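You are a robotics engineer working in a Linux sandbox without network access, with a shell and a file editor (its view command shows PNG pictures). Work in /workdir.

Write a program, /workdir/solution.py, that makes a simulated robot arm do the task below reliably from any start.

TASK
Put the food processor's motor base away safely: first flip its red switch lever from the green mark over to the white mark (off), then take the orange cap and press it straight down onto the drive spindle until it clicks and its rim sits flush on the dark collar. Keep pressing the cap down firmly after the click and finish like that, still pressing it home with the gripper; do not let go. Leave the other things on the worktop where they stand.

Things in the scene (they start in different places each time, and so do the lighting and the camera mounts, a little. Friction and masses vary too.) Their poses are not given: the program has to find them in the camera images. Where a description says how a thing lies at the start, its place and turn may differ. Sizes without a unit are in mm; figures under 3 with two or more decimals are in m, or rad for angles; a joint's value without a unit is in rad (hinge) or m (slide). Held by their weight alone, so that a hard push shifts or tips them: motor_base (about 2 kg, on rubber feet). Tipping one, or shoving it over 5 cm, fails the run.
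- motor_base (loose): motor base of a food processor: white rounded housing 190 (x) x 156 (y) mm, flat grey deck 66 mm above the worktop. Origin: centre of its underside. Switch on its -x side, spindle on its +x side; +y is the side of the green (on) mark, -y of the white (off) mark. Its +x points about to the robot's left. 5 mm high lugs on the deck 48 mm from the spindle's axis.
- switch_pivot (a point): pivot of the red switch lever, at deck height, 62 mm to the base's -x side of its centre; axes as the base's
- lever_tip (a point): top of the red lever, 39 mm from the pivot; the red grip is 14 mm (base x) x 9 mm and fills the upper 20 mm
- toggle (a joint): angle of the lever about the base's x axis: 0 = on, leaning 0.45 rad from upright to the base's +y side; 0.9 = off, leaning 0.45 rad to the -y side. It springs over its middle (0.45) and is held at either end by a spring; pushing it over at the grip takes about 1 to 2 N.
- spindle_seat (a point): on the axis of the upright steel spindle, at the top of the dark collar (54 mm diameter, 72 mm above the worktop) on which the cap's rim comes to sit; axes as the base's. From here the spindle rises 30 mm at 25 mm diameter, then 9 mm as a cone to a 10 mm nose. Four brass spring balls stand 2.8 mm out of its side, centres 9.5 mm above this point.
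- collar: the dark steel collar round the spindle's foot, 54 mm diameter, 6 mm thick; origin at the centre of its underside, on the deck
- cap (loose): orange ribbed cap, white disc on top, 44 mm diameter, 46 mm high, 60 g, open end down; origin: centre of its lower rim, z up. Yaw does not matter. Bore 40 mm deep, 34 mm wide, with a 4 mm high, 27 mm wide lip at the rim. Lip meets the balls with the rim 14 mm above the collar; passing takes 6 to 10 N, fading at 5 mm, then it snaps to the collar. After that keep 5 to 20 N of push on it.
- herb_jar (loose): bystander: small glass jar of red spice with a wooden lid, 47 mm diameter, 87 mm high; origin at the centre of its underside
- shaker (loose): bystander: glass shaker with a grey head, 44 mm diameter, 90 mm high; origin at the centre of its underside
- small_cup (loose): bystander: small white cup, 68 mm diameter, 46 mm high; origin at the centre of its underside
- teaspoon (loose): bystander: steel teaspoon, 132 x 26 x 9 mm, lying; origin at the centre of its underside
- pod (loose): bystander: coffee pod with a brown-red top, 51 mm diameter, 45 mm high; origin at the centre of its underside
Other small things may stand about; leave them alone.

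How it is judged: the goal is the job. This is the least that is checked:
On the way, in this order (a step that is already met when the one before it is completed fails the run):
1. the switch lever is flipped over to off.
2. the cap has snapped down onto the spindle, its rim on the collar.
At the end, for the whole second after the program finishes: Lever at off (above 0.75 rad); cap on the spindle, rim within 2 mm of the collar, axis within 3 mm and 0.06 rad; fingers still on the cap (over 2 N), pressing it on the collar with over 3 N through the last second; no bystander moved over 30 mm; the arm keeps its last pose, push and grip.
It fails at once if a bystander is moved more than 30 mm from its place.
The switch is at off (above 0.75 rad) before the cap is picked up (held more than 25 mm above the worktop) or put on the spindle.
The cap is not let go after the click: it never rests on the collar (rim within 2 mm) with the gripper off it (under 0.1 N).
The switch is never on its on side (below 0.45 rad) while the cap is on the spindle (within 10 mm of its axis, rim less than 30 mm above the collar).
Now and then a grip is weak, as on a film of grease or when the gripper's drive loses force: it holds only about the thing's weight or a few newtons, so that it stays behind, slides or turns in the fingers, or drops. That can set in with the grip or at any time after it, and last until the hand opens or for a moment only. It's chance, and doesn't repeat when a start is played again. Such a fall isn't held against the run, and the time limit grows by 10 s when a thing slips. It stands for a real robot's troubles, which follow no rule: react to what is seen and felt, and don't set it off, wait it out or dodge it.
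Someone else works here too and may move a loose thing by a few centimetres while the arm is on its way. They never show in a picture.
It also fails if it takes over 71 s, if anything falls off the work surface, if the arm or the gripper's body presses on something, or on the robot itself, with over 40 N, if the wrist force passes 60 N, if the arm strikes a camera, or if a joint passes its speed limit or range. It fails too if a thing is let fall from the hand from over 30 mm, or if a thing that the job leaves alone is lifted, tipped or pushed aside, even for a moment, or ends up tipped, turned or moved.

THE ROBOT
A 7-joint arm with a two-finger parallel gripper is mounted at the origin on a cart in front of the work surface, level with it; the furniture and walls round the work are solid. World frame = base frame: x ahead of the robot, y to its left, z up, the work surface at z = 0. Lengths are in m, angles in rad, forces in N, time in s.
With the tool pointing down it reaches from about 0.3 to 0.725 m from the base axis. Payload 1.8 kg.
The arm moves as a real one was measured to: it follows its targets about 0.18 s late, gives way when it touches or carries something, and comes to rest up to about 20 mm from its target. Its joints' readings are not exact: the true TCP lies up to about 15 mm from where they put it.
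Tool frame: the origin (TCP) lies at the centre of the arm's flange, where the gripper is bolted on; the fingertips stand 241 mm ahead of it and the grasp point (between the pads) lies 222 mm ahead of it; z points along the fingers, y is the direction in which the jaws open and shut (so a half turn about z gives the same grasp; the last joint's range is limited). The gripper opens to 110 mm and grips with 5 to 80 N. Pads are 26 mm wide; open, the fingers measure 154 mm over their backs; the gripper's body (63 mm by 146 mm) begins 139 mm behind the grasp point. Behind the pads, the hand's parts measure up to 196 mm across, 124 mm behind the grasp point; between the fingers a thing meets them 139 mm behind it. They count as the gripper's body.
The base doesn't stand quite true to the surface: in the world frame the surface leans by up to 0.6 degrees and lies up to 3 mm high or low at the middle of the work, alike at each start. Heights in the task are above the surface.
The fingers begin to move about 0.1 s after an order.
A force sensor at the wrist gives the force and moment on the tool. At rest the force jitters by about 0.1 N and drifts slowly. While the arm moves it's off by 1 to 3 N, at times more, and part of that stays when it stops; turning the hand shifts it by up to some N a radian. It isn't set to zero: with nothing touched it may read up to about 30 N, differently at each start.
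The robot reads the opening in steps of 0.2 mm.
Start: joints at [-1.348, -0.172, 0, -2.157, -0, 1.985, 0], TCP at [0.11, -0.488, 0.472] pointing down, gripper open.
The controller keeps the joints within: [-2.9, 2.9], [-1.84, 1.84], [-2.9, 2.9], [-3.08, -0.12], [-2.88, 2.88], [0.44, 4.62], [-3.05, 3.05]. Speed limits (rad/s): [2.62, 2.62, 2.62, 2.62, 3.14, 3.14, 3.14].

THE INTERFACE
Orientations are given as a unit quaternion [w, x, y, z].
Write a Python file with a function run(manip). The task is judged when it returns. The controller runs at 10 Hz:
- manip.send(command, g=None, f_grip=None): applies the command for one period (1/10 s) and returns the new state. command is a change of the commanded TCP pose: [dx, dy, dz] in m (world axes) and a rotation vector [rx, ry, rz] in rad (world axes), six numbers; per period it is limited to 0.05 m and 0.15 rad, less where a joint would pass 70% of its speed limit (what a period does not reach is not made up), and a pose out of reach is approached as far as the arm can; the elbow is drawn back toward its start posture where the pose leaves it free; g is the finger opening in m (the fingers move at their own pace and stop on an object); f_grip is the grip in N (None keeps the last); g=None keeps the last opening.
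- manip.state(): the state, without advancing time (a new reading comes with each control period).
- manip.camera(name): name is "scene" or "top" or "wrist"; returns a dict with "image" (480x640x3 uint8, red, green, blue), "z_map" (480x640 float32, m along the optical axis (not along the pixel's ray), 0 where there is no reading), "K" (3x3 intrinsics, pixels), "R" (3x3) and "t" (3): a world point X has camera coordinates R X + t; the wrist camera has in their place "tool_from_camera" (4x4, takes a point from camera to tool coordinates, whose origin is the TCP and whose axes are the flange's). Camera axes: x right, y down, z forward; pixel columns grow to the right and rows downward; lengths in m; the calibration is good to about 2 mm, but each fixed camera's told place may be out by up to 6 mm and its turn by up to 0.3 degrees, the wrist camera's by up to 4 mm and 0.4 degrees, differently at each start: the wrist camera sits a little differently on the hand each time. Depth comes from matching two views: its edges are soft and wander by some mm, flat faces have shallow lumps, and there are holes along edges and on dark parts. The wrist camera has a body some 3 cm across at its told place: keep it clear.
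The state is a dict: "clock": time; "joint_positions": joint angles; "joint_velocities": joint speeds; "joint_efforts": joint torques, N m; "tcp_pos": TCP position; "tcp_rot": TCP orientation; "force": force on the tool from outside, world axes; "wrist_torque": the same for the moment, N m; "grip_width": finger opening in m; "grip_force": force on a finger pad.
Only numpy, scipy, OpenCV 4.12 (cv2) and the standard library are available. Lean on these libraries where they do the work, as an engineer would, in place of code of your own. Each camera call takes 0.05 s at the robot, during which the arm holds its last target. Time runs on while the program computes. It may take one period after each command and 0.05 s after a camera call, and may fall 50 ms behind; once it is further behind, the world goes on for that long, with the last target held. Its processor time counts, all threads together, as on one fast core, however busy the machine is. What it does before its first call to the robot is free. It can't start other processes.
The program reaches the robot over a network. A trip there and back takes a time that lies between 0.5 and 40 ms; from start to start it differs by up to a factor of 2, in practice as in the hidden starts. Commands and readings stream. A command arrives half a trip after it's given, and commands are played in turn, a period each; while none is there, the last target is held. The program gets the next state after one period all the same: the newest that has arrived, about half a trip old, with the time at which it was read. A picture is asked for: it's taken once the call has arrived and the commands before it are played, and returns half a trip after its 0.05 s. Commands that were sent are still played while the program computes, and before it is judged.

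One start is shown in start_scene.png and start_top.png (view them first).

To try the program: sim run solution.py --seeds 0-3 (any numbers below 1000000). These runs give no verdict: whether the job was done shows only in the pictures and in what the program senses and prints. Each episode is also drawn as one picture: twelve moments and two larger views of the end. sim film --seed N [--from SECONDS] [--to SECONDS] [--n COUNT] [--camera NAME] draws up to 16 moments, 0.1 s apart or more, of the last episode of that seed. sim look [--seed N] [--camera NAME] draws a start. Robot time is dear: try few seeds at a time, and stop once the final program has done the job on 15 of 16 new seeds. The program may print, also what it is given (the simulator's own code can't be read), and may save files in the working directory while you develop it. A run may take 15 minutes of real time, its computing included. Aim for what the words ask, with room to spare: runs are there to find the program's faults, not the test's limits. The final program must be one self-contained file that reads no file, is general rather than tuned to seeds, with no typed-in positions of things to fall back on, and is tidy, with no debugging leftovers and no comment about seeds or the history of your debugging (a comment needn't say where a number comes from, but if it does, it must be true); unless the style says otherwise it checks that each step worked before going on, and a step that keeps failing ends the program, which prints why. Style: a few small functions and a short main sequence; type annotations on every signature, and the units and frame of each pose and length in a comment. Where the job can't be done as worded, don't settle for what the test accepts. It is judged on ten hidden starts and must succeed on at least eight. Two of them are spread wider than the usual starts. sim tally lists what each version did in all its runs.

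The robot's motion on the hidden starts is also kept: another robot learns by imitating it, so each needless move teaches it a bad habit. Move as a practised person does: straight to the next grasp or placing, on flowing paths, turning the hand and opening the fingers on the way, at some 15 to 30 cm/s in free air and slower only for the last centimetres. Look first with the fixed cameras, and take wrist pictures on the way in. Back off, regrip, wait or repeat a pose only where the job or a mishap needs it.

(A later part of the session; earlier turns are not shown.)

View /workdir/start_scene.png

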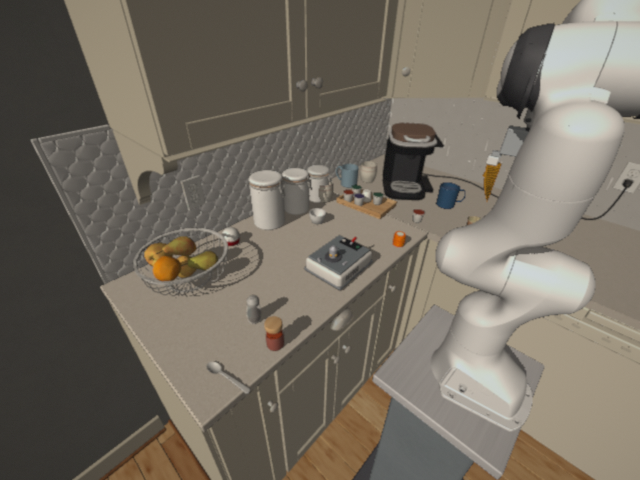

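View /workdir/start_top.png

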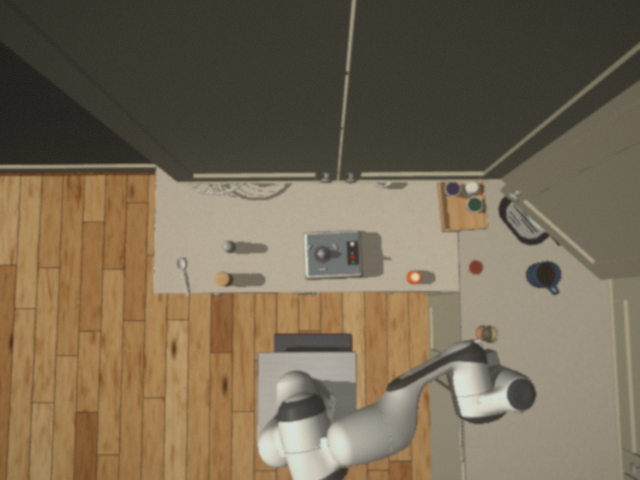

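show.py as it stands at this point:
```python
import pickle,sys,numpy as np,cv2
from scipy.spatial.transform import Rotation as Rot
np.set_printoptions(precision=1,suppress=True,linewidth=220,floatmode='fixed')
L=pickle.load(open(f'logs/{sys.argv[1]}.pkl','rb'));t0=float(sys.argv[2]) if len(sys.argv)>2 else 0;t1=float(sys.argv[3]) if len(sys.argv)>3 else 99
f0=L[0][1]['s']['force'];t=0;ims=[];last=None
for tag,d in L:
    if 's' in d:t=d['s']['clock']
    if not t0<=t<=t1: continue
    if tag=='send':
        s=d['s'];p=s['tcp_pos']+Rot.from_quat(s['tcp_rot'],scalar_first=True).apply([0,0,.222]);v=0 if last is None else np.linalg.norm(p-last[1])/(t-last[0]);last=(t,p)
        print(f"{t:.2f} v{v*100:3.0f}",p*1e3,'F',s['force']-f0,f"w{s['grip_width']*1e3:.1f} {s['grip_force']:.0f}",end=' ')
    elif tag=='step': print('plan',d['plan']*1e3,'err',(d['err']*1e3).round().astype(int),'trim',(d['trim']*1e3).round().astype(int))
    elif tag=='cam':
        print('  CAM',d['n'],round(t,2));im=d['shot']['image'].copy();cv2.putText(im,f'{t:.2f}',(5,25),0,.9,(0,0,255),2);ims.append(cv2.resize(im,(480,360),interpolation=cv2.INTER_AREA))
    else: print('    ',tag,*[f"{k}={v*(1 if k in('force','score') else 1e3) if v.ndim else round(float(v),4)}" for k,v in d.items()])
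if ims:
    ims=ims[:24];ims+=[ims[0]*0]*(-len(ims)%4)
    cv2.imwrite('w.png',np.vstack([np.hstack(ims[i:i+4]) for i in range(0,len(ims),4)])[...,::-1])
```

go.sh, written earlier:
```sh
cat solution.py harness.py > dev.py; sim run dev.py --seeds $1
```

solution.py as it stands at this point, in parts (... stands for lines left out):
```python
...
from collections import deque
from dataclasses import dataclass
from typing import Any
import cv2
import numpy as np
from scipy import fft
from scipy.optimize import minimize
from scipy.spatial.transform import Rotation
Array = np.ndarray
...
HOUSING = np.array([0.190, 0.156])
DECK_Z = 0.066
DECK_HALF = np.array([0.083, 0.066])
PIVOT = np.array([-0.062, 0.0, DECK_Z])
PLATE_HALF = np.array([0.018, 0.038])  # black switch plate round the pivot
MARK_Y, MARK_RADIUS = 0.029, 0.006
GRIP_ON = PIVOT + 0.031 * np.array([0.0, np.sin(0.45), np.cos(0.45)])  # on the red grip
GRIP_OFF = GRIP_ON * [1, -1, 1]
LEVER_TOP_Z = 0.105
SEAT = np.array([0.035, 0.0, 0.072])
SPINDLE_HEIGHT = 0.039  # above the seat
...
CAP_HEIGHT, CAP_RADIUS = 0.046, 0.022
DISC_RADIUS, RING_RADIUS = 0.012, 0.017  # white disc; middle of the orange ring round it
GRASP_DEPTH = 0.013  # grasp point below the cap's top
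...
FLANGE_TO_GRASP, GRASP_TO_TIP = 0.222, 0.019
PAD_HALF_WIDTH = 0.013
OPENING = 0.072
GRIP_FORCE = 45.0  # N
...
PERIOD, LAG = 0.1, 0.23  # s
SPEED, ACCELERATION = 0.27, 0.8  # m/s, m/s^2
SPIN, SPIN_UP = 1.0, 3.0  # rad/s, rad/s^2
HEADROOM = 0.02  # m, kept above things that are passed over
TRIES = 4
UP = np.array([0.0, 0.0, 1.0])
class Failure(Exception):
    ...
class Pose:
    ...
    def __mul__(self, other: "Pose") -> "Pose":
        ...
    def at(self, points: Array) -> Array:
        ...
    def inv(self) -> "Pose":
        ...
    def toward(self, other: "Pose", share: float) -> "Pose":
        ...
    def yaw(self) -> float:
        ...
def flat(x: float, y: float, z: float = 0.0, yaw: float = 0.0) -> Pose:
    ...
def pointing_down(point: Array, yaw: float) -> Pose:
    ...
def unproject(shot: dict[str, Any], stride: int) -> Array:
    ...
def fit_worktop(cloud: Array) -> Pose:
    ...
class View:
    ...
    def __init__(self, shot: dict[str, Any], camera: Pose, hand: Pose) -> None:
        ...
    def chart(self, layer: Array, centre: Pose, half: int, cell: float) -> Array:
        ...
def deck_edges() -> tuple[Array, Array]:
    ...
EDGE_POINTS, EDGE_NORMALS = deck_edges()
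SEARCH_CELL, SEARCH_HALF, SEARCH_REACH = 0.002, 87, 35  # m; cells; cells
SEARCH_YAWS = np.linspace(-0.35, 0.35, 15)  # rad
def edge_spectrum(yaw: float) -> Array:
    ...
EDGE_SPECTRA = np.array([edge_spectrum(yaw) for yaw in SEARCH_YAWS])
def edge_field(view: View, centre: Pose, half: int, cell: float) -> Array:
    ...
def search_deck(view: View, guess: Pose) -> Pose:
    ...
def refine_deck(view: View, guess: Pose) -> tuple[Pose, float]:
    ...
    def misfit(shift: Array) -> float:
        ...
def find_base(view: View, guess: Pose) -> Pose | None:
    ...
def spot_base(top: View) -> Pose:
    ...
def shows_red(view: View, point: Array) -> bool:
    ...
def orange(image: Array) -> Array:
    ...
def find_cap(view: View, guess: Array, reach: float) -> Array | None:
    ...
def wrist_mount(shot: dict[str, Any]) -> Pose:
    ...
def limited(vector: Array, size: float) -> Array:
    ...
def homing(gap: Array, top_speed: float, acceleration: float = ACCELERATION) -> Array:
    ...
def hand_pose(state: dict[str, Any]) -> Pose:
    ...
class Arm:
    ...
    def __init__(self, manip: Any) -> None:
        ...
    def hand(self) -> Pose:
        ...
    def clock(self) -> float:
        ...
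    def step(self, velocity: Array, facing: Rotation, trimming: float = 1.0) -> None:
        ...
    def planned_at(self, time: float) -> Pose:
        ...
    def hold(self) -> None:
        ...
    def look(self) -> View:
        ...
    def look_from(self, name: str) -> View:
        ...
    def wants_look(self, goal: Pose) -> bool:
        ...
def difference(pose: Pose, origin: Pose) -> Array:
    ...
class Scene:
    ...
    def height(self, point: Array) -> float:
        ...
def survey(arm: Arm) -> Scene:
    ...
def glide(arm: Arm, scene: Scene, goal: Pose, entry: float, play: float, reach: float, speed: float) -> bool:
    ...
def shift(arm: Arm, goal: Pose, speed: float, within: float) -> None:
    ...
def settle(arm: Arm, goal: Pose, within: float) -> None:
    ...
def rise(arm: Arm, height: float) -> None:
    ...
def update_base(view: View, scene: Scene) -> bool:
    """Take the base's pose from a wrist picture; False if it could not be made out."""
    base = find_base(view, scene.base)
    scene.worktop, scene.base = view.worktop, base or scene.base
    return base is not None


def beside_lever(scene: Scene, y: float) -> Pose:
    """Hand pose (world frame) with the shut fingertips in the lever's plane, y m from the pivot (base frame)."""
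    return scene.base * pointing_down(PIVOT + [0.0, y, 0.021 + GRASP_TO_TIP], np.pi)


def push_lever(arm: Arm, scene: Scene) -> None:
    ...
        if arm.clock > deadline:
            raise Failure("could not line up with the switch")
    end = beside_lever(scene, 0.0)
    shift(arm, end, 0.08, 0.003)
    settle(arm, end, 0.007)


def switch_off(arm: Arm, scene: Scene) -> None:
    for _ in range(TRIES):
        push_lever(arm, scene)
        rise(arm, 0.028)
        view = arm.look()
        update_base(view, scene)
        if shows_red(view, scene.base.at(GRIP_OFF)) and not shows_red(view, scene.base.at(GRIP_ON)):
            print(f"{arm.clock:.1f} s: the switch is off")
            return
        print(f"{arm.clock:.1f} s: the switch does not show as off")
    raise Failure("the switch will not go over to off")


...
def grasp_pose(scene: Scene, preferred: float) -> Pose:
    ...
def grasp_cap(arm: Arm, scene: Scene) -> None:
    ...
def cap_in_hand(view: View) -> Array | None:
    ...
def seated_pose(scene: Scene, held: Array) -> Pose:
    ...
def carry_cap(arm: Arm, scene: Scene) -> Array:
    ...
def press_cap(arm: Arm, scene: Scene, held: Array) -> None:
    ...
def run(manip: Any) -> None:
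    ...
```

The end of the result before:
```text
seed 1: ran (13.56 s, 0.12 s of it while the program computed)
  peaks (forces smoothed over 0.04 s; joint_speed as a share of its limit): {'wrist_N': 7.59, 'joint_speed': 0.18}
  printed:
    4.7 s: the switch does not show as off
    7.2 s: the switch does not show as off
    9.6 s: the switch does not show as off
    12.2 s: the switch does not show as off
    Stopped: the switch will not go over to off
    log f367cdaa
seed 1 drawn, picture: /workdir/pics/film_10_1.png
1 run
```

```bash
cd /workdir; python3 show.py f367cdaa 0 7.3
```

View /workdir/w.png

```text
  CAM wrist 0.07
     mount front=0.0087 middle=-0.0023
  CAM top 0.13
     cap score=134.0 radius=0.0098 at=[476.4 142.0  51.7] inhand=[-532.2 -496.0  198.7]
0.29 v  0 [ 110.5 -487.6  247.7] F [-0.0 -0.1 -0.0] w110.4 0 plan [ 121.9 -476.9  247.8] err [0 0 0 0 0 0] trim [0 0 0 0 0 0]
0.39 v  1 [ 111.5 -487.3  247.7] F [-1.4 -0.4  0.4] w93.4 0 plan [ 136.0 -463.8  247.9] err [ 4  4  0  1  0 17] trim [1 1 0 0 0 2]
0.49 v  7 [ 118.2 -484.6  246.7] F [-1.6 -0.6  0.7] w54.8 0 plan [ 155.8 -445.4  247.9] err [ 2  6  1 -1 -1  8] trim [1 2 0 0 0 3]
0.59 v 16 [ 132.4 -476.4  244.9] F [-1.4 -0.9 -0.1] w14.2 0 plan [ 175.5 -427.0  248.0] err [-1  9  3 -3 -4 12] trim [ 1  4  1  0 -1  4]
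0.69 v 26 [ 153.9 -461.8  243.6] F [-0.3 -0.5 -1.2] w1.8 0 plan [ 195.3 -408.7  248.1] err [-4 11  4 -5 -5  7] trim [ 0  7  2 -1 -1  5]
0.79 v 31 [ 178.4 -442.7  243.8] F [ 0.1 -0.3 -0.3] w0.4 0 plan [ 215.1 -390.3  248.2] err [-9 10  4 -6 -4 -9] trim [-2  9  3 -2 -2  4]
0.89 v 31 [ 201.5 -421.8  245.3] F [ 0.4 -0.4 -0.1] w0.4 0 plan [ 234.8 -371.9  248.3] err [-12   8   3  -3  -2 -19] trim [-4 11  3 -2 -2  2]
0.99 v 30 [ 222.5 -400.2  247.3] F [ 0.6 -0.3  0.2] w0.4 0 plan [ 254.6 -353.5  248.4] err [-13   4   1   2   0 -25] trim [-7 11  4 -2 -2 -1]
1.09 v 29 [ 240.9 -378.3  249.3] F [-0.6  0.6  0.2] w0.4 0 plan [ 274.4 -335.1  248.5] err [-12   1  -1   5   1 -26] trim [-10  12   3  -1  -2  -4]
1.19 v 27 [ 257.7 -356.9  250.7] F [-0.2  0.2 -0.4] w0.4 0 plan [ 293.6 -317.1  242.3] err [ -9  -2  -2   7   2 -25] trim [-12  11   3   0  -2  -7]
1.29 v 26 [ 273.8 -336.4  250.7] F [ 0.1 -0.1  1.5] w0.4 0 plan [ 312.2 -299.7  233.6] err [ -5  -4  -2   9   2 -22] trim [-13  10   2   1  -1 -10]
1.39 v 26 [ 288.4 -315.2  247.1] F [0.8 0.5 0.5] w0.4 0 plan [ 330.7 -282.4  224.1] err [ -1  -7  -3   5  -1 -19] trim [-13   9   2   1  -2 -12]
1.49 v 26 [ 301.9 -294.0  240.0] F [-0.3  0.7  0.7] w0.4 0 plan [ 349.0 -265.2  214.3] err [  5 -11  -4  -4  -9 -16] trim [-12   6   1   1  -3 -14]
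1.59 v 25 [ 316.5 -275.7  231.2] F [-0.7  1.2 -0.5] w0.4 0 plan [ 367.4 -248.0  204.5] err [  9 -12  -4  -4 -12 -13] trim [-10   4   0   0  -4 -16]
1.69 v 25 [ 332.3 -259.3  221.8] F [-0.5  0.0 -0.0] w0.4 0 plan [ 385.7 -230.8  194.6] err [ 11 -11  -4   1 -12 -10] trim [ -8   1  -1   1  -6 -17]
1.79 v 25 [ 349.6 -244.2  211.9] F [-1.1  0.9  0.5] w0.4 0 plan [ 404.0 -213.7  184.6] err [ 12  -9  -4   8 -10  -7] trim [ -5  -1  -2   2  -7 -18]
1.89 v 26 [ 368.2 -229.6  201.4] F [-0.2 -0.1  1.2] w0.4 0 plan [ 420.8 -197.9  173.9] err [12 -6 -4 13 -7 -5] trim [ -2  -2  -3   3  -8 -18]
1.99 v 27 [ 387.0 -214.3  189.0] F [-0.0  0.3  0.1] w0.4 0 plan [ 434.4 -185.2  164.2] err [12 -5 -1 14 -2 -2] trim [  0  -3  -3   5  -8 -18]
  CAM wrist 2.08
     base match=0.7173 seat=[461.0 -80.6  74.3] yaw=1.9468
2.17 v 25 [ 416.4 -186.9  166.4] F [ 2.4  2.5 -1.0] w0.4 0 plan [ 454.6 -182.9  152.1] err [12 -4  2  1  4  1] trim [  3  -4  -3   5  -7 -18]
2.27 v 14 [ 427.1 -182.5  158.6] F [0.1 0.7 0.4] w0.4 0 plan [ 461.4 -182.6  145.4] err [13 -2  2 -3  2  2] trim [  5  -4  -2   4  -7 -18]
2.38 v 14 [ 439.8 -183.9  152.2] F [0.3 0.7 0.5] w0.4 0 plan [ 461.2 -182.9  142.5] err [11  1  2 -2  2  3] trim [  8  -4  -2   4  -7 -18]
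2.48 v 12 [ 450.0 -183.5  145.8] F [ 0.7  0.2 -0.4] w0.4 0 plan [ 460.8 -183.1  141.6] err [ 9  1  2 -4  1  3] trim [ 10  -4  -1   4  -7 -17]
  CAM wrist 2.55
     base match=0.6381 seat=[461.5 -80.3  76.5] yaw=1.9469
2.65 v  7 [ 459.2 -182.8  138.4] F [ 0.6  0.4 -0.1] w0.4 0 plan [ 460.7 -183.0  142.8] err [  2   0   4 -11  -2   2] trim [ 10  -4  -1   2  -7 -17]
2.75 v  2 [ 461.5 -183.3  137.5] F [ 0.2 -0.0 -0.2] w0.4 0 plan [ 460.9 -183.1  135.7] err [ -1   0   4 -14  -3   3] trim [ 10  -4   0   1  -8 -17]
2.85 v  2 [ 463.1 -184.4  137.9] F [0.4 0.0 0.6] w0.4 0 plan [ 461.0 -183.3  126.7] err [ -2   1   5 -13  -3   3] trim [ 10  -4   1  -1  -8 -16]
2.95 v  2 [ 464.6 -185.4  136.7] F [-0.5  0.0  0.6] w0.4 0 plan [ 461.1 -183.5  117.7] err [-4  2  1 -9 -1  3] trim [  9  -3   2  -2  -8 -16]
3.05 v  4 [ 466.6 -186.2  132.8] F [ 0.1 -0.3  0.4] w0.4 0 plan [ 461.2 -183.6  114.5] err [-6  3 -3 -7  1  3] trim [  8  -3   1  -3  -8 -16]
3.15 v  7 [ 467.9 -186.1  126.3] F [0.4 0.2 0.3] w0.4 0 plan [ 461.2 -183.6  113.4] err [-7  3 -6 -7  1  2] trim [  6  -2   0  -4  -8 -15]
3.25 v  6 [ 467.9 -185.4  120.0] F [ 0.5  0.5 -0.8] w0.4 0 plan [ 468.6 -180.7  113.3] err [ -7   2  -5 -10  -1   2] trim [  5  -2  -1  -5  -8 -15]
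3.35 v  4 [ 467.9 -184.5  115.9] F [-0.4 -0.7 -0.2] w0.4 0 plan [ 476.0 -177.8  113.3] err [ -7   1  -2 -11  -3   2] trim [  3  -2  -2  -6  -8 -15]
3.45 v  4 [ 469.8 -182.2  113.6] F [-0.2 -0.2  0.2] w0.4 0 plan [ 483.5 -174.9  113.2] err [-3  1  0 -8 -3  2] trim [  3  -1  -2  -7  -9 -15]
3.55 v  2 [ 471.2 -181.3  113.2] F [-4.6 -1.0  3.7] w0.4 3 plan [ 490.9 -171.9  113.2] err [ 3  3  0  2 -6  1] trim [  3  -1  -2  -7 -10 -15]
3.65 v  2 [ 472.9 -180.4  114.2] F [-5.1 -1.8  4.3] w0.4 3 plan [ 494.7 -170.4  113.1] err [ 8  5 -1  9 -6  2] trim [  5   0  -2  -6 -10 -14]
3.75 v  5 [ 477.4 -178.7  116.4] F [-3.6 -1.2  5.6] w0.4 3 plan [ 495.9 -169.9  113.1] err [11  6 -3 15 -1  2] trim [  7   2  -3  -4 -10 -14]
3.85 v  8 [ 483.8 -175.5  118.4] F [-0.4 -0.6  1.2] w0.4 1 plan [ 496.3 -169.8  113.1] err [10  5 -5 15  5  2] trim [ 10   3  -4  -2 -10 -14]
3.95 v  8 [ 489.7 -170.5  117.2] F [-0.4  0.1 -0.5] w0.4 0 plan [ 496.5 -169.7  113.1] err [ 6  0 -4 11  6 -1] trim [ 11   3  -5  -1  -9 -14]
4.05 v  7 [ 493.9 -165.9  113.8] F [0.3 0.9 0.1] w0.4 0 plan [ 496.5 -169.7  113.1] err [ 2 -4 -1  5  4 -2] trim [ 11   2  -5   0  -9 -14]
4.15 v  5 [ 496.6 -163.7  110.5] F [-3.8 -0.6  5.4] w0.4 4 plan [ 496.6 -169.7  121.1] err [ 0 -6  3  0  1 -3] trim [ 11   0  -4   0  -9 -15]
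4.25 v  2 [ 496.5 -165.7  110.1] F [-1.0 -0.3 -0.7] w0.4 0 plan [ 496.6 -169.7  137.1] err [ 0 -4  3  0 -1  0] trim [ 11   0  -4   0  -9 -15]
4.35 v  5 [ 499.4 -168.2  113.5] F [-2.1  0.1 -0.5] w0.4 1 plan [ 496.6 -169.7  155.1] err [-3 -1  5  2  4  3] trim [ 11  -1  -3   0  -8 -14]
4.45 v 10 [ 504.3 -171.1  121.5] F [-0.1  0.0 -0.9] w0.4 0 plan [ 496.6 -169.7  173.1] err [-8  1 11  5  8  5] trim [  9   0   0   0  -7 -14]
4.55 v 15 [ 508.9 -173.9  136.0] F [ 1.4  0.0 -0.4] w0.4 0 plan [ 496.6 -169.7  188.3] err [-12   4  14   9   9   6] trim [  6   0   3   1  -6 -13]
4.65 v 19 [ 511.0 -175.7  155.0] F [ 1.3 -0.7 -0.1] w0.4 0 plan [ 496.6 -169.7  197.3] err [-14   6  13  12   9  10] trim [  3   2   6   3  -5 -12]
  CAM wrist 4.72
     base match=0.4613 seat=[464.0 -80.3  76.7] yaw=1.9295
     red share=0.0
4.83 v 19 [ 509.9 -176.0  187.3] F [0.3 0.3 1.2] w0.4 0 plan [ 488.6 -172.6  196.7] err [-13   6   5  18  12  18] trim [  0   3   7   5  -4 -10]
4.92 v 10 [ 507.7 -175.5  197.5] F [0.3 0.7 0.6] w0.4 0 plan [ 479.5 -176.0  189.2] err [-13   5   0  20  15  18] trim [-3  4  7  7 -2 -7]
5.03 v  6 [ 502.7 -176.7  200.7] F [1.0 0.2 1.5] w0.4 0 plan [ 468.3 -180.0  174.0] err [-13   5  -4  19  13  16] trim [-6  5  6 10  0 -5]
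5.12 v 13 [ 490.7 -179.0  195.5] F [ 1.3 -0.2  1.8] w0.4 0 plan [ 463.5 -182.0  159.0] err [-9  4 -4 13  0 15] trim [-7  6  5 11  0 -4]
  CAM wrist 5.2
     base match=0.5971 seat=[463.7 -81.1  76.2] yaw=1.9345
5.30 v 20 [ 466.1 -183.1  172.2] F [-1.1 -0.8 -0.5] w0.4 0 plan [ 461.6 -183.7  144.6] err [  0   2  -5   1 -23  16] trim [-7  7  4 12 -3 -2]
5.40 v 14 [ 458.6 -183.6  160.3] F [-0.2 -0.7 -0.6] w0.4 0 plan [ 461.7 -183.9  135.6] err [  4   1  -5  -1 -26  16] trim [-6  7  3 11 -6  0]
5.50 v 11 [ 454.7 -182.8  150.2] F [-0.2 -0.4 -0.1] w0.4 0 plan [ 461.8 -184.1  126.6] err [  7  -1  -3  -2 -23  15] trim [-5  7  2 11 -9  2]
5.60 v  9 [ 452.8 -181.1  141.5] F [-0.3  0.6 -0.2] w0.4 0 plan [ 462.0 -184.4  117.6] err [  9  -3  -3  -1 -17  13] trim [ -3   6   1  11 -11   4]
5.70 v  9 [ 452.7 -179.6  133.0] F [-0.4  0.1 -0.2] w0.4 0 plan [ 462.0 -184.4  114.2] err [  9  -4  -4   0 -12  11] trim [ -1   5   0  11 -12   5]
5.80 v  8 [ 453.6 -178.7  124.8] F [ 0.0  0.3 -0.4] w0.4 0 plan [ 462.1 -184.5  113.1] err [ 8 -6 -5 -2 -8  9] trim [  1   4  -1  11 -13   6]
5.90 v  6 [ 455.0 -178.6  118.6] F [ 0.0  0.4 -0.3] w0.4 0 plan [ 469.5 -181.6  113.0] err [ 7 -6 -3 -4 -7  8] trim [  2   3  -1  10 -14   7]
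6.00 v  5 [ 456.9 -178.7  114.4] F [-0.8 -0.7 -0.1] w0.4 0 plan [ 477.0 -178.8  113.0] err [ 5 -6 -1 -5 -5  7] trim [  4   1  -1  10 -15   8]
6.10 v  5 [ 460.6 -177.2  112.2] F [-0.7  0.1 -0.3] w0.4 0 plan [ 484.4 -176.0  112.9] err [ 7 -5  1 -6 -2  3] trim [  5   0  -1   9 -15   8]
6.20 v  7 [ 467.3 -174.8  112.0] F [-0.7  0.6  0.1] w0.4 0 plan [ 491.9 -173.1  112.9] err [ 7 -5  1 -7  1 -6] trim [  7  -1  -1   8 -15   7]
6.30 v 10 [ 476.5 -172.5  112.8] F [ 0.1  0.1 -0.3] w0.4 0 plan [ 495.7 -171.7  112.9] err [  6  -4   0  -7   6 -16] trim [  8  -2  -1   7 -14   6]
6.40 v 10 [ 486.0 -170.6  113.3] F [0.3 0.8 0.4] w0.4 0 plan [ 496.9 -171.2  112.9] err [  4  -3   0  -8  11 -22] trim [  9  -3  -1   6 -13   3]
6.50 v  8 [ 493.7 -169.5  113.1] F [ 0.6  0.0 -0.1] w0.4 0 plan [ 497.4 -171.0  112.9] err [  1  -3   0  -9  15 -23] trim [  9  -3  -1   5 -11   0]
6.60 v  5 [ 498.5 -169.5  112.1] F [ 0.4  0.4 -0.2] w0.4 0 plan [ 497.6 -170.9  120.9] err [ -2  -2   1 -11  16 -22] trim [ 9 -3 -1  4 -9 -2]
6.70 v  2 [ 499.4 -170.8  111.9] F [-2.2 -0.2 -0.1] w0.4 1 plan [ 497.7 -170.9  136.9] err [ -2   0   1 -11  14 -20] trim [ 8 -4 -1  3 -7 -5]
6.80 v  4 [ 501.8 -172.7  115.1] F [-1.0  0.4 -1.8] w0.4 0 plan [ 497.7 -170.9  154.9] err [ -4   2   3 -10  17 -17] trim [ 7 -3  0  1 -5 -7]
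6.90 v 10 [ 505.8 -174.3  124.0] F [ 0.2 -0.1 -1.6] w0.4 0 plan [ 497.7 -170.9  172.9] err [ -8   3   8  -9  16 -15] trim [ 5 -2  2  0 -3 -9]
7.00 v 15 [ 508.9 -175.1  138.9] F [ 0.1 -0.2 -1.1] w0.4 0 plan [ 497.7 -170.9  187.9] err [-11   4  11  -9  14 -14] trim [  3  -2   4  -1  -2 -10]
7.10 v 19 [ 510.2 -175.5  157.8] F [ 0.1  0.4 -0.0] w0.4 0 plan [ 497.7 -170.9  196.7] err [-13   5  10  -6  12 -12] trim [  0  -1   6  -1   0 -12]
  CAM wrist 7.17
     base match=0.4875 seat=[463.4 -80.3  76.7] yaw=1.9338
     red share=0.0
7.28 v 18 [ 508.7 -174.9  189.2] F [ 0.4 -0.5  1.1] w0.4 0 plan [ 489.4 -173.6  195.9] err [-11   4   3   0  15 -10] trim [ -2   0   7  -1   1 -13]
```

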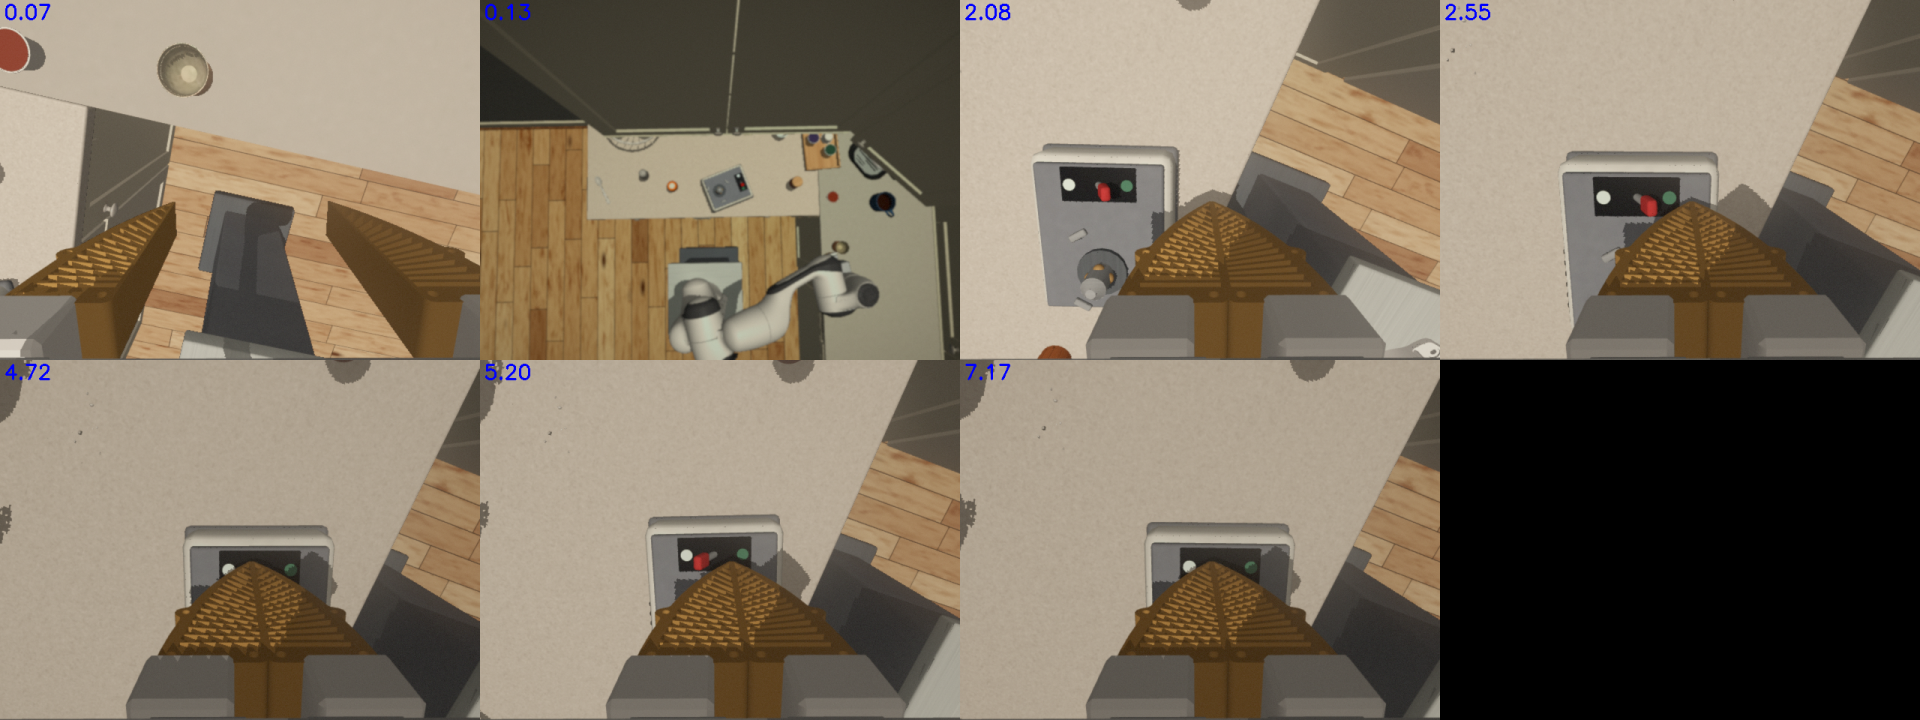

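```bash
cd /workdir; cat > ident.py <<'E'
import pickle,numpy as np,sys,glob
from scipy.spatial.transform import Rotation as Rot
from scipy.optimize import least_squares
np.set_printoptions(precision=4,suppress=True,linewidth=200)
DH=[(0,.333,0),(0,0,-1),(0,.316,1),(.0825,0,1),(-.0825,.384,-1),(0,0,1),(.088,.107,1)]
def jac(q):
    R=np.eye(3);p=np.zeros(3);zs=[];ps=[]
    for (a,d,al),th in zip(DH,q):
        p=p+R[:,0]*a;R=R@Rot.from_euler('XZ',[al*np.pi/2,th]).as_matrix();p=p+R[:,2]*d;zs.append(R[:,2]);ps.append(p)
    zs=np.array(zs);return np.vstack([np.cross(zs,p-np.array(ps)).T,zs.T]),p,R
def load(f):
    if f.endswith('p1.pkl'):
        log=pickle.load(open(f,'rb'))[0];return [(p,Rot.from_rotvec(r),s) for p,r,s in log]
    L=pickle.load(open(f,'rb'));s=L[0][1]['s'];p=s['tcp_pos'].copy();R=Rot.from_quat(s['tcp_rot'],scalar_first=True);o=[]
    for t,d in L:
        if t=='send': p=p+d['c'][:3];R=Rot.from_rotvec(d['c'][3:])*R;o.append((p,R,d['s']))
    return o
if __name__=='__main__':
  for f in sys.argv[1:]:
    D=load(f);s=D[0][2];J,p,R=jac(s['joint_positions']);print(p-s['tcp_pos'],(Rot.from_matrix(R).inv()*Rot.from_quat(s['tcp_rot'],scalar_first=True)).as_rotvec())
    E=np.array([np.r_[p-s['tcp_pos'],(R*Rot.from_quat(s['tcp_rot'],scalar_first=True).inv()).as_rotvec()] for p,R,s in D])
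    Js=np.array([jac(s['joint_positions'])[0] for _,_,s in D]);V=np.array([s['joint_velocities'] for _,_,s in D]);t=np.array([s['clock'] for _,_,s in D])
    A=np.gradient(V,t,axis=0)
    G=np.eye(6);G[0,4]=-.222;G[1,3]=.222;G[3:]*=.1
    S=np.tanh(V/.01)
    for k in range(1,len(S)): S[k]=np.where(abs(V[k])<.008,S[k-1],S[k])
    ok=np.r_[False,np.diff(t)<.11]
    def fit(kx):
        Kq=np.diag([40,30,50,25,35,25,10.]);Kx=np.diag([750,750,750,15,15,15.])*kx
        C=np.array([J@np.linalg.inv(Kq+J.T@Kx@J) for J in Js])
        X=np.concatenate([Js*V[:,None],C*S[:,None],Js*A[:,None],C*V[:,None],np.tile(np.eye(6),(len(t),1,1))],2)
        X=(G@X)[ok].reshape(-1,X.shape[2]);y=(E@G.T)[ok].ravel();w=np.linalg.solve(X.T@X+1e-8*np.eye(X.shape[1]),X.T@y);r=(y-X@w).reshape(-1,6)
        print('kx',kx,'rms',r.std(0)*1e3);print(w[:28].reshape(4,7),w[28:])
    for kx in(0,.3,.6,1,2):fit(kx)
E
python3 ident.py logs/p1.pkl logs/f367cdaa.pkl
```

```text
[-0.  0.  0.] [0. 0. 0.]
kx 0 rms [4.4941 2.3776 3.0282 0.9583 1.2843 0.7453]
[[ 0.219   0.2528  0.1783  0.277   0.0613  0.2812  0.2095]
 [ 0.2079  0.0643  0.2533  0.0934  0.4147  0.3179  0.1431]
 [ 0.0229  0.0295  0.0256  0.0199 -0.0244  0.0178  0.0227]
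 [ 0.0055  0.0084  0.0036  0.0111  0.0018  0.0112  0.0209]] [-0.0016 -0.0001  0.0024  0.0013 -0.0021 -0.0086]
kx 0.3 rms [2.9074 2.238  2.5809 0.6591 0.9966 0.6606]
[[ -0.0171   0.0044   0.2926   0.0697  -0.2067  -0.1939   0.2199]
 [  0.8941   0.8673   0.9038   0.2651   0.1735   0.4726   0.1985]
 [  0.022    0.0289   0.0299   0.0287   0.0031   0.0284   0.0279]
 [ 28.4462  13.222  -18.0773  10.5885  11.7132  11.4043   0.1621]] [-0.002  -0.0004  0.0037 -0.0054 -0.0011 -0.0002]
kx 0.6 rms [2.6911 2.2074 2.5444 0.6054 0.9979 0.6666]
[[  0.068    0.0558   0.2608   0.1197  -0.1719  -0.0933   0.1337]
 [  1.5032   1.3594   1.7105   0.489    0.2555   0.5142   0.2562]
 [  0.022    0.0296   0.0307   0.0287   0.0024   0.0281   0.0281]
 [ 28.2253  14.6018 -23.0439  10.6546  10.9572   9.2845   2.0104]] [-0.0022 -0.0002  0.0037 -0.0054 -0.0009 -0.0001]
kx 1 rms [2.6404 2.1402 2.5193 0.617  1.0643 0.6726]
[[  0.1033   0.0763   0.2492   0.151   -0.1409  -0.0422   0.0804]
 [  2.4612   1.9522   2.82     0.785    0.463    0.5652   0.327 ]
 [  0.022    0.0302   0.031    0.0288   0.0007   0.0286   0.028 ]
 [ 29.2707  19.1217 -31.8165   8.748    9.6425   8.2046   4.1156]] [-0.0023 -0.      0.0036 -0.0046 -0.0011 -0.0006]
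kx 2 rms [2.713  2.0659 2.4951 0.7303 1.2513 0.6918]
[[  0.1235   0.0876   0.2448   0.1817  -0.0657  -0.0113   0.1192]
 [  4.9287   3.4367   4.9517   1.3142   0.9101   0.6476   0.4978]
 [  0.0206   0.0307   0.0309   0.0292   0.0007   0.03     0.028 ]
 [ 36.1649  32.7344 -46.3597   0.4939   3.2381   9.1359   4.9709]] [-0.0024  0.0002  0.0036 -0.0037 -0.0016 -0.0009]
[-0.  0.  0.] [ 0. -0. -0.]
kx 0 rms [4.8745 3.3582 5.0009 1.0389 1.7199 1.409 ]
[[ 0.2429  0.229   0.1276  0.2137  0.1411  0.2572  0.1991]
 [-1.1712 -0.0123  0.3206  0.0737  0.262   0.279   0.0945]
 [ 0.0251  0.0345  0.0293  0.0218 -0.0051  0.0203  0.0202]
 [ 0.0061  0.0076  0.0026  0.0085  0.004   0.0103  0.0199]] [0.0052 0.0143 0.0001 0.0018 0.0003 0.0224]
kx 0.3 rms [3.9161 2.699  4.3635 0.8241 1.3795 1.2496]
[[ 0.1327 -0.0149  0.1306  0.1089  0.2194 -0.2063  0.0922]
 [-3.1699  0.3579  0.944   0.2964  0.256   0.4084  0.1413]
 [ 0.0269  0.0341  0.0309  0.028  -0.0045  0.0285  0.0173]
 [13.5505 14.472   0.944   0.4244 -2.5182 12.309   1.4567]] [ 0.0033  0.0109  0.0017  0.0007 -0.003   0.0099]
kx 0.6 rms [3.8102 2.6546 4.3395 0.8073 1.359  1.2263]
[[ 0.1352  0.011   0.158   0.1153  0.2344 -0.1693  0.083 ]
 [-5.4561  0.6367  1.5511  0.538   0.2943  0.4924  0.181 ]
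 [ 0.0276  0.0343  0.0304  0.0282 -0.0044  0.0289  0.0178]
 [22.5189 18.0108 -6.6398 -1.0582 -4.3126 12.6528  2.0966]] [ 0.0032  0.0109  0.0018  0.0011 -0.0027  0.0075]
kx 1 rms [3.773  2.6253 4.3221 0.8024 1.3378 1.2139]
[[  0.1406   0.022    0.1674   0.1186   0.2508  -0.1501   0.0979]
 [ -8.5802   0.9471   2.295    0.8777   0.3364   0.5894   0.2446]
 [  0.0281   0.0344   0.0297   0.0282  -0.0044   0.029    0.018 ]
 [ 33.6159  23.9352 -13.9071  -2.8142  -6.7074  13.7405   2.3549]] [ 0.0031  0.0109  0.0019  0.0014 -0.0024  0.0056]
kx 2 rms [3.7952 2.6162 4.2881 0.8603 1.3419 1.2147]
[[  0.1539   0.0341   0.1721   0.1253   0.2632  -0.1226   0.154 ]
 [-16.4865   1.6971   3.9135   1.686    0.4259   0.8355   0.4392]
 [  0.0293   0.0345   0.0283   0.0281  -0.0044   0.0287   0.0184]
 [ 57.1697  39.4257 -25.4724  -7.4024 -11.134   16.4581   1.2914]] [ 0.003   0.011   0.002   0.0017 -0.0017  0.003 ]
```

```bash
cd /workdir; python3 - <<'E'
s=open('solution.py').read()
a=s.index('def beside_lever');b=s.index('def switch_off')
s=s[:a]+'''def astride_lever(scene: Scene, y: float, z: float) -> Pose:
    """Hand pose (world frame) with the on-side finger's inner tip at (y, z) m from the pivot (base frame)."""
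    return scene.base * pointing_down(PIVOT + [0.0, y - OPENING / 2, z + GRASP_TO_TIP], np.pi)


def push_lever(arm: Arm, scene: Scene) -> None:
    """Come down astride the lever and sweep it over with a pad, rising with the lever's tip."""
    arm.opening, seen, deadline = OPENING, False, arm.clock + 10
    entry = LEVER_TOP_Z + 0.010 - (DECK_Z + 0.017)
    while not glide(arm, scene, start := astride_lever(scene, 0.034, 0.017), entry, 0.008 * seen, GRASP_TO_TIP, 0.09):
        if arm.wants_look(start) and arm.plan.pos[2] - start.pos[2] > entry / 2:
            seen |= update_base(arm.look(), scene)
        if arm.clock > deadline:
            raise Failure("could not line up with the switch")
    end = astride_lever(scene, -0.003, 0.025)
    shift(arm, end, 0.08, 0.003)
    settle(arm, end, 0.008)


'''+s[b:]
open('solution.py','w').write(s)
E
sh go.sh 1-2
```

```text
seed 1: ran (10.53 s, 0.07 s of it while the program computed)
  peaks (forces smoothed over 0.04 s; joint_speed as a share of its limit): {'wrist_N': 3.1, 'joint_speed': 0.2}
  printed:
    4.6 s: the switch is off
    Stopped: lost
    log f367cdaa
seed 2: ran (16.97 s, 0.14 s of it while the program computed)
  peaks (forces smoothed over 0.04 s; joint_speed as a share of its limit): {'wrist_N': 20.52, 'joint_speed': 0.42}; upsets: ['cap was moved 19 mm at 6.2 s']
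  printed:
    4.9 s: the switch is off
    log 2d7380ac
seed 1 drawn, picture: /workdir/pics/film_12_1.png
seed 2 drawn, picture: /workdir/pics/film_12_2.png
2 run
```

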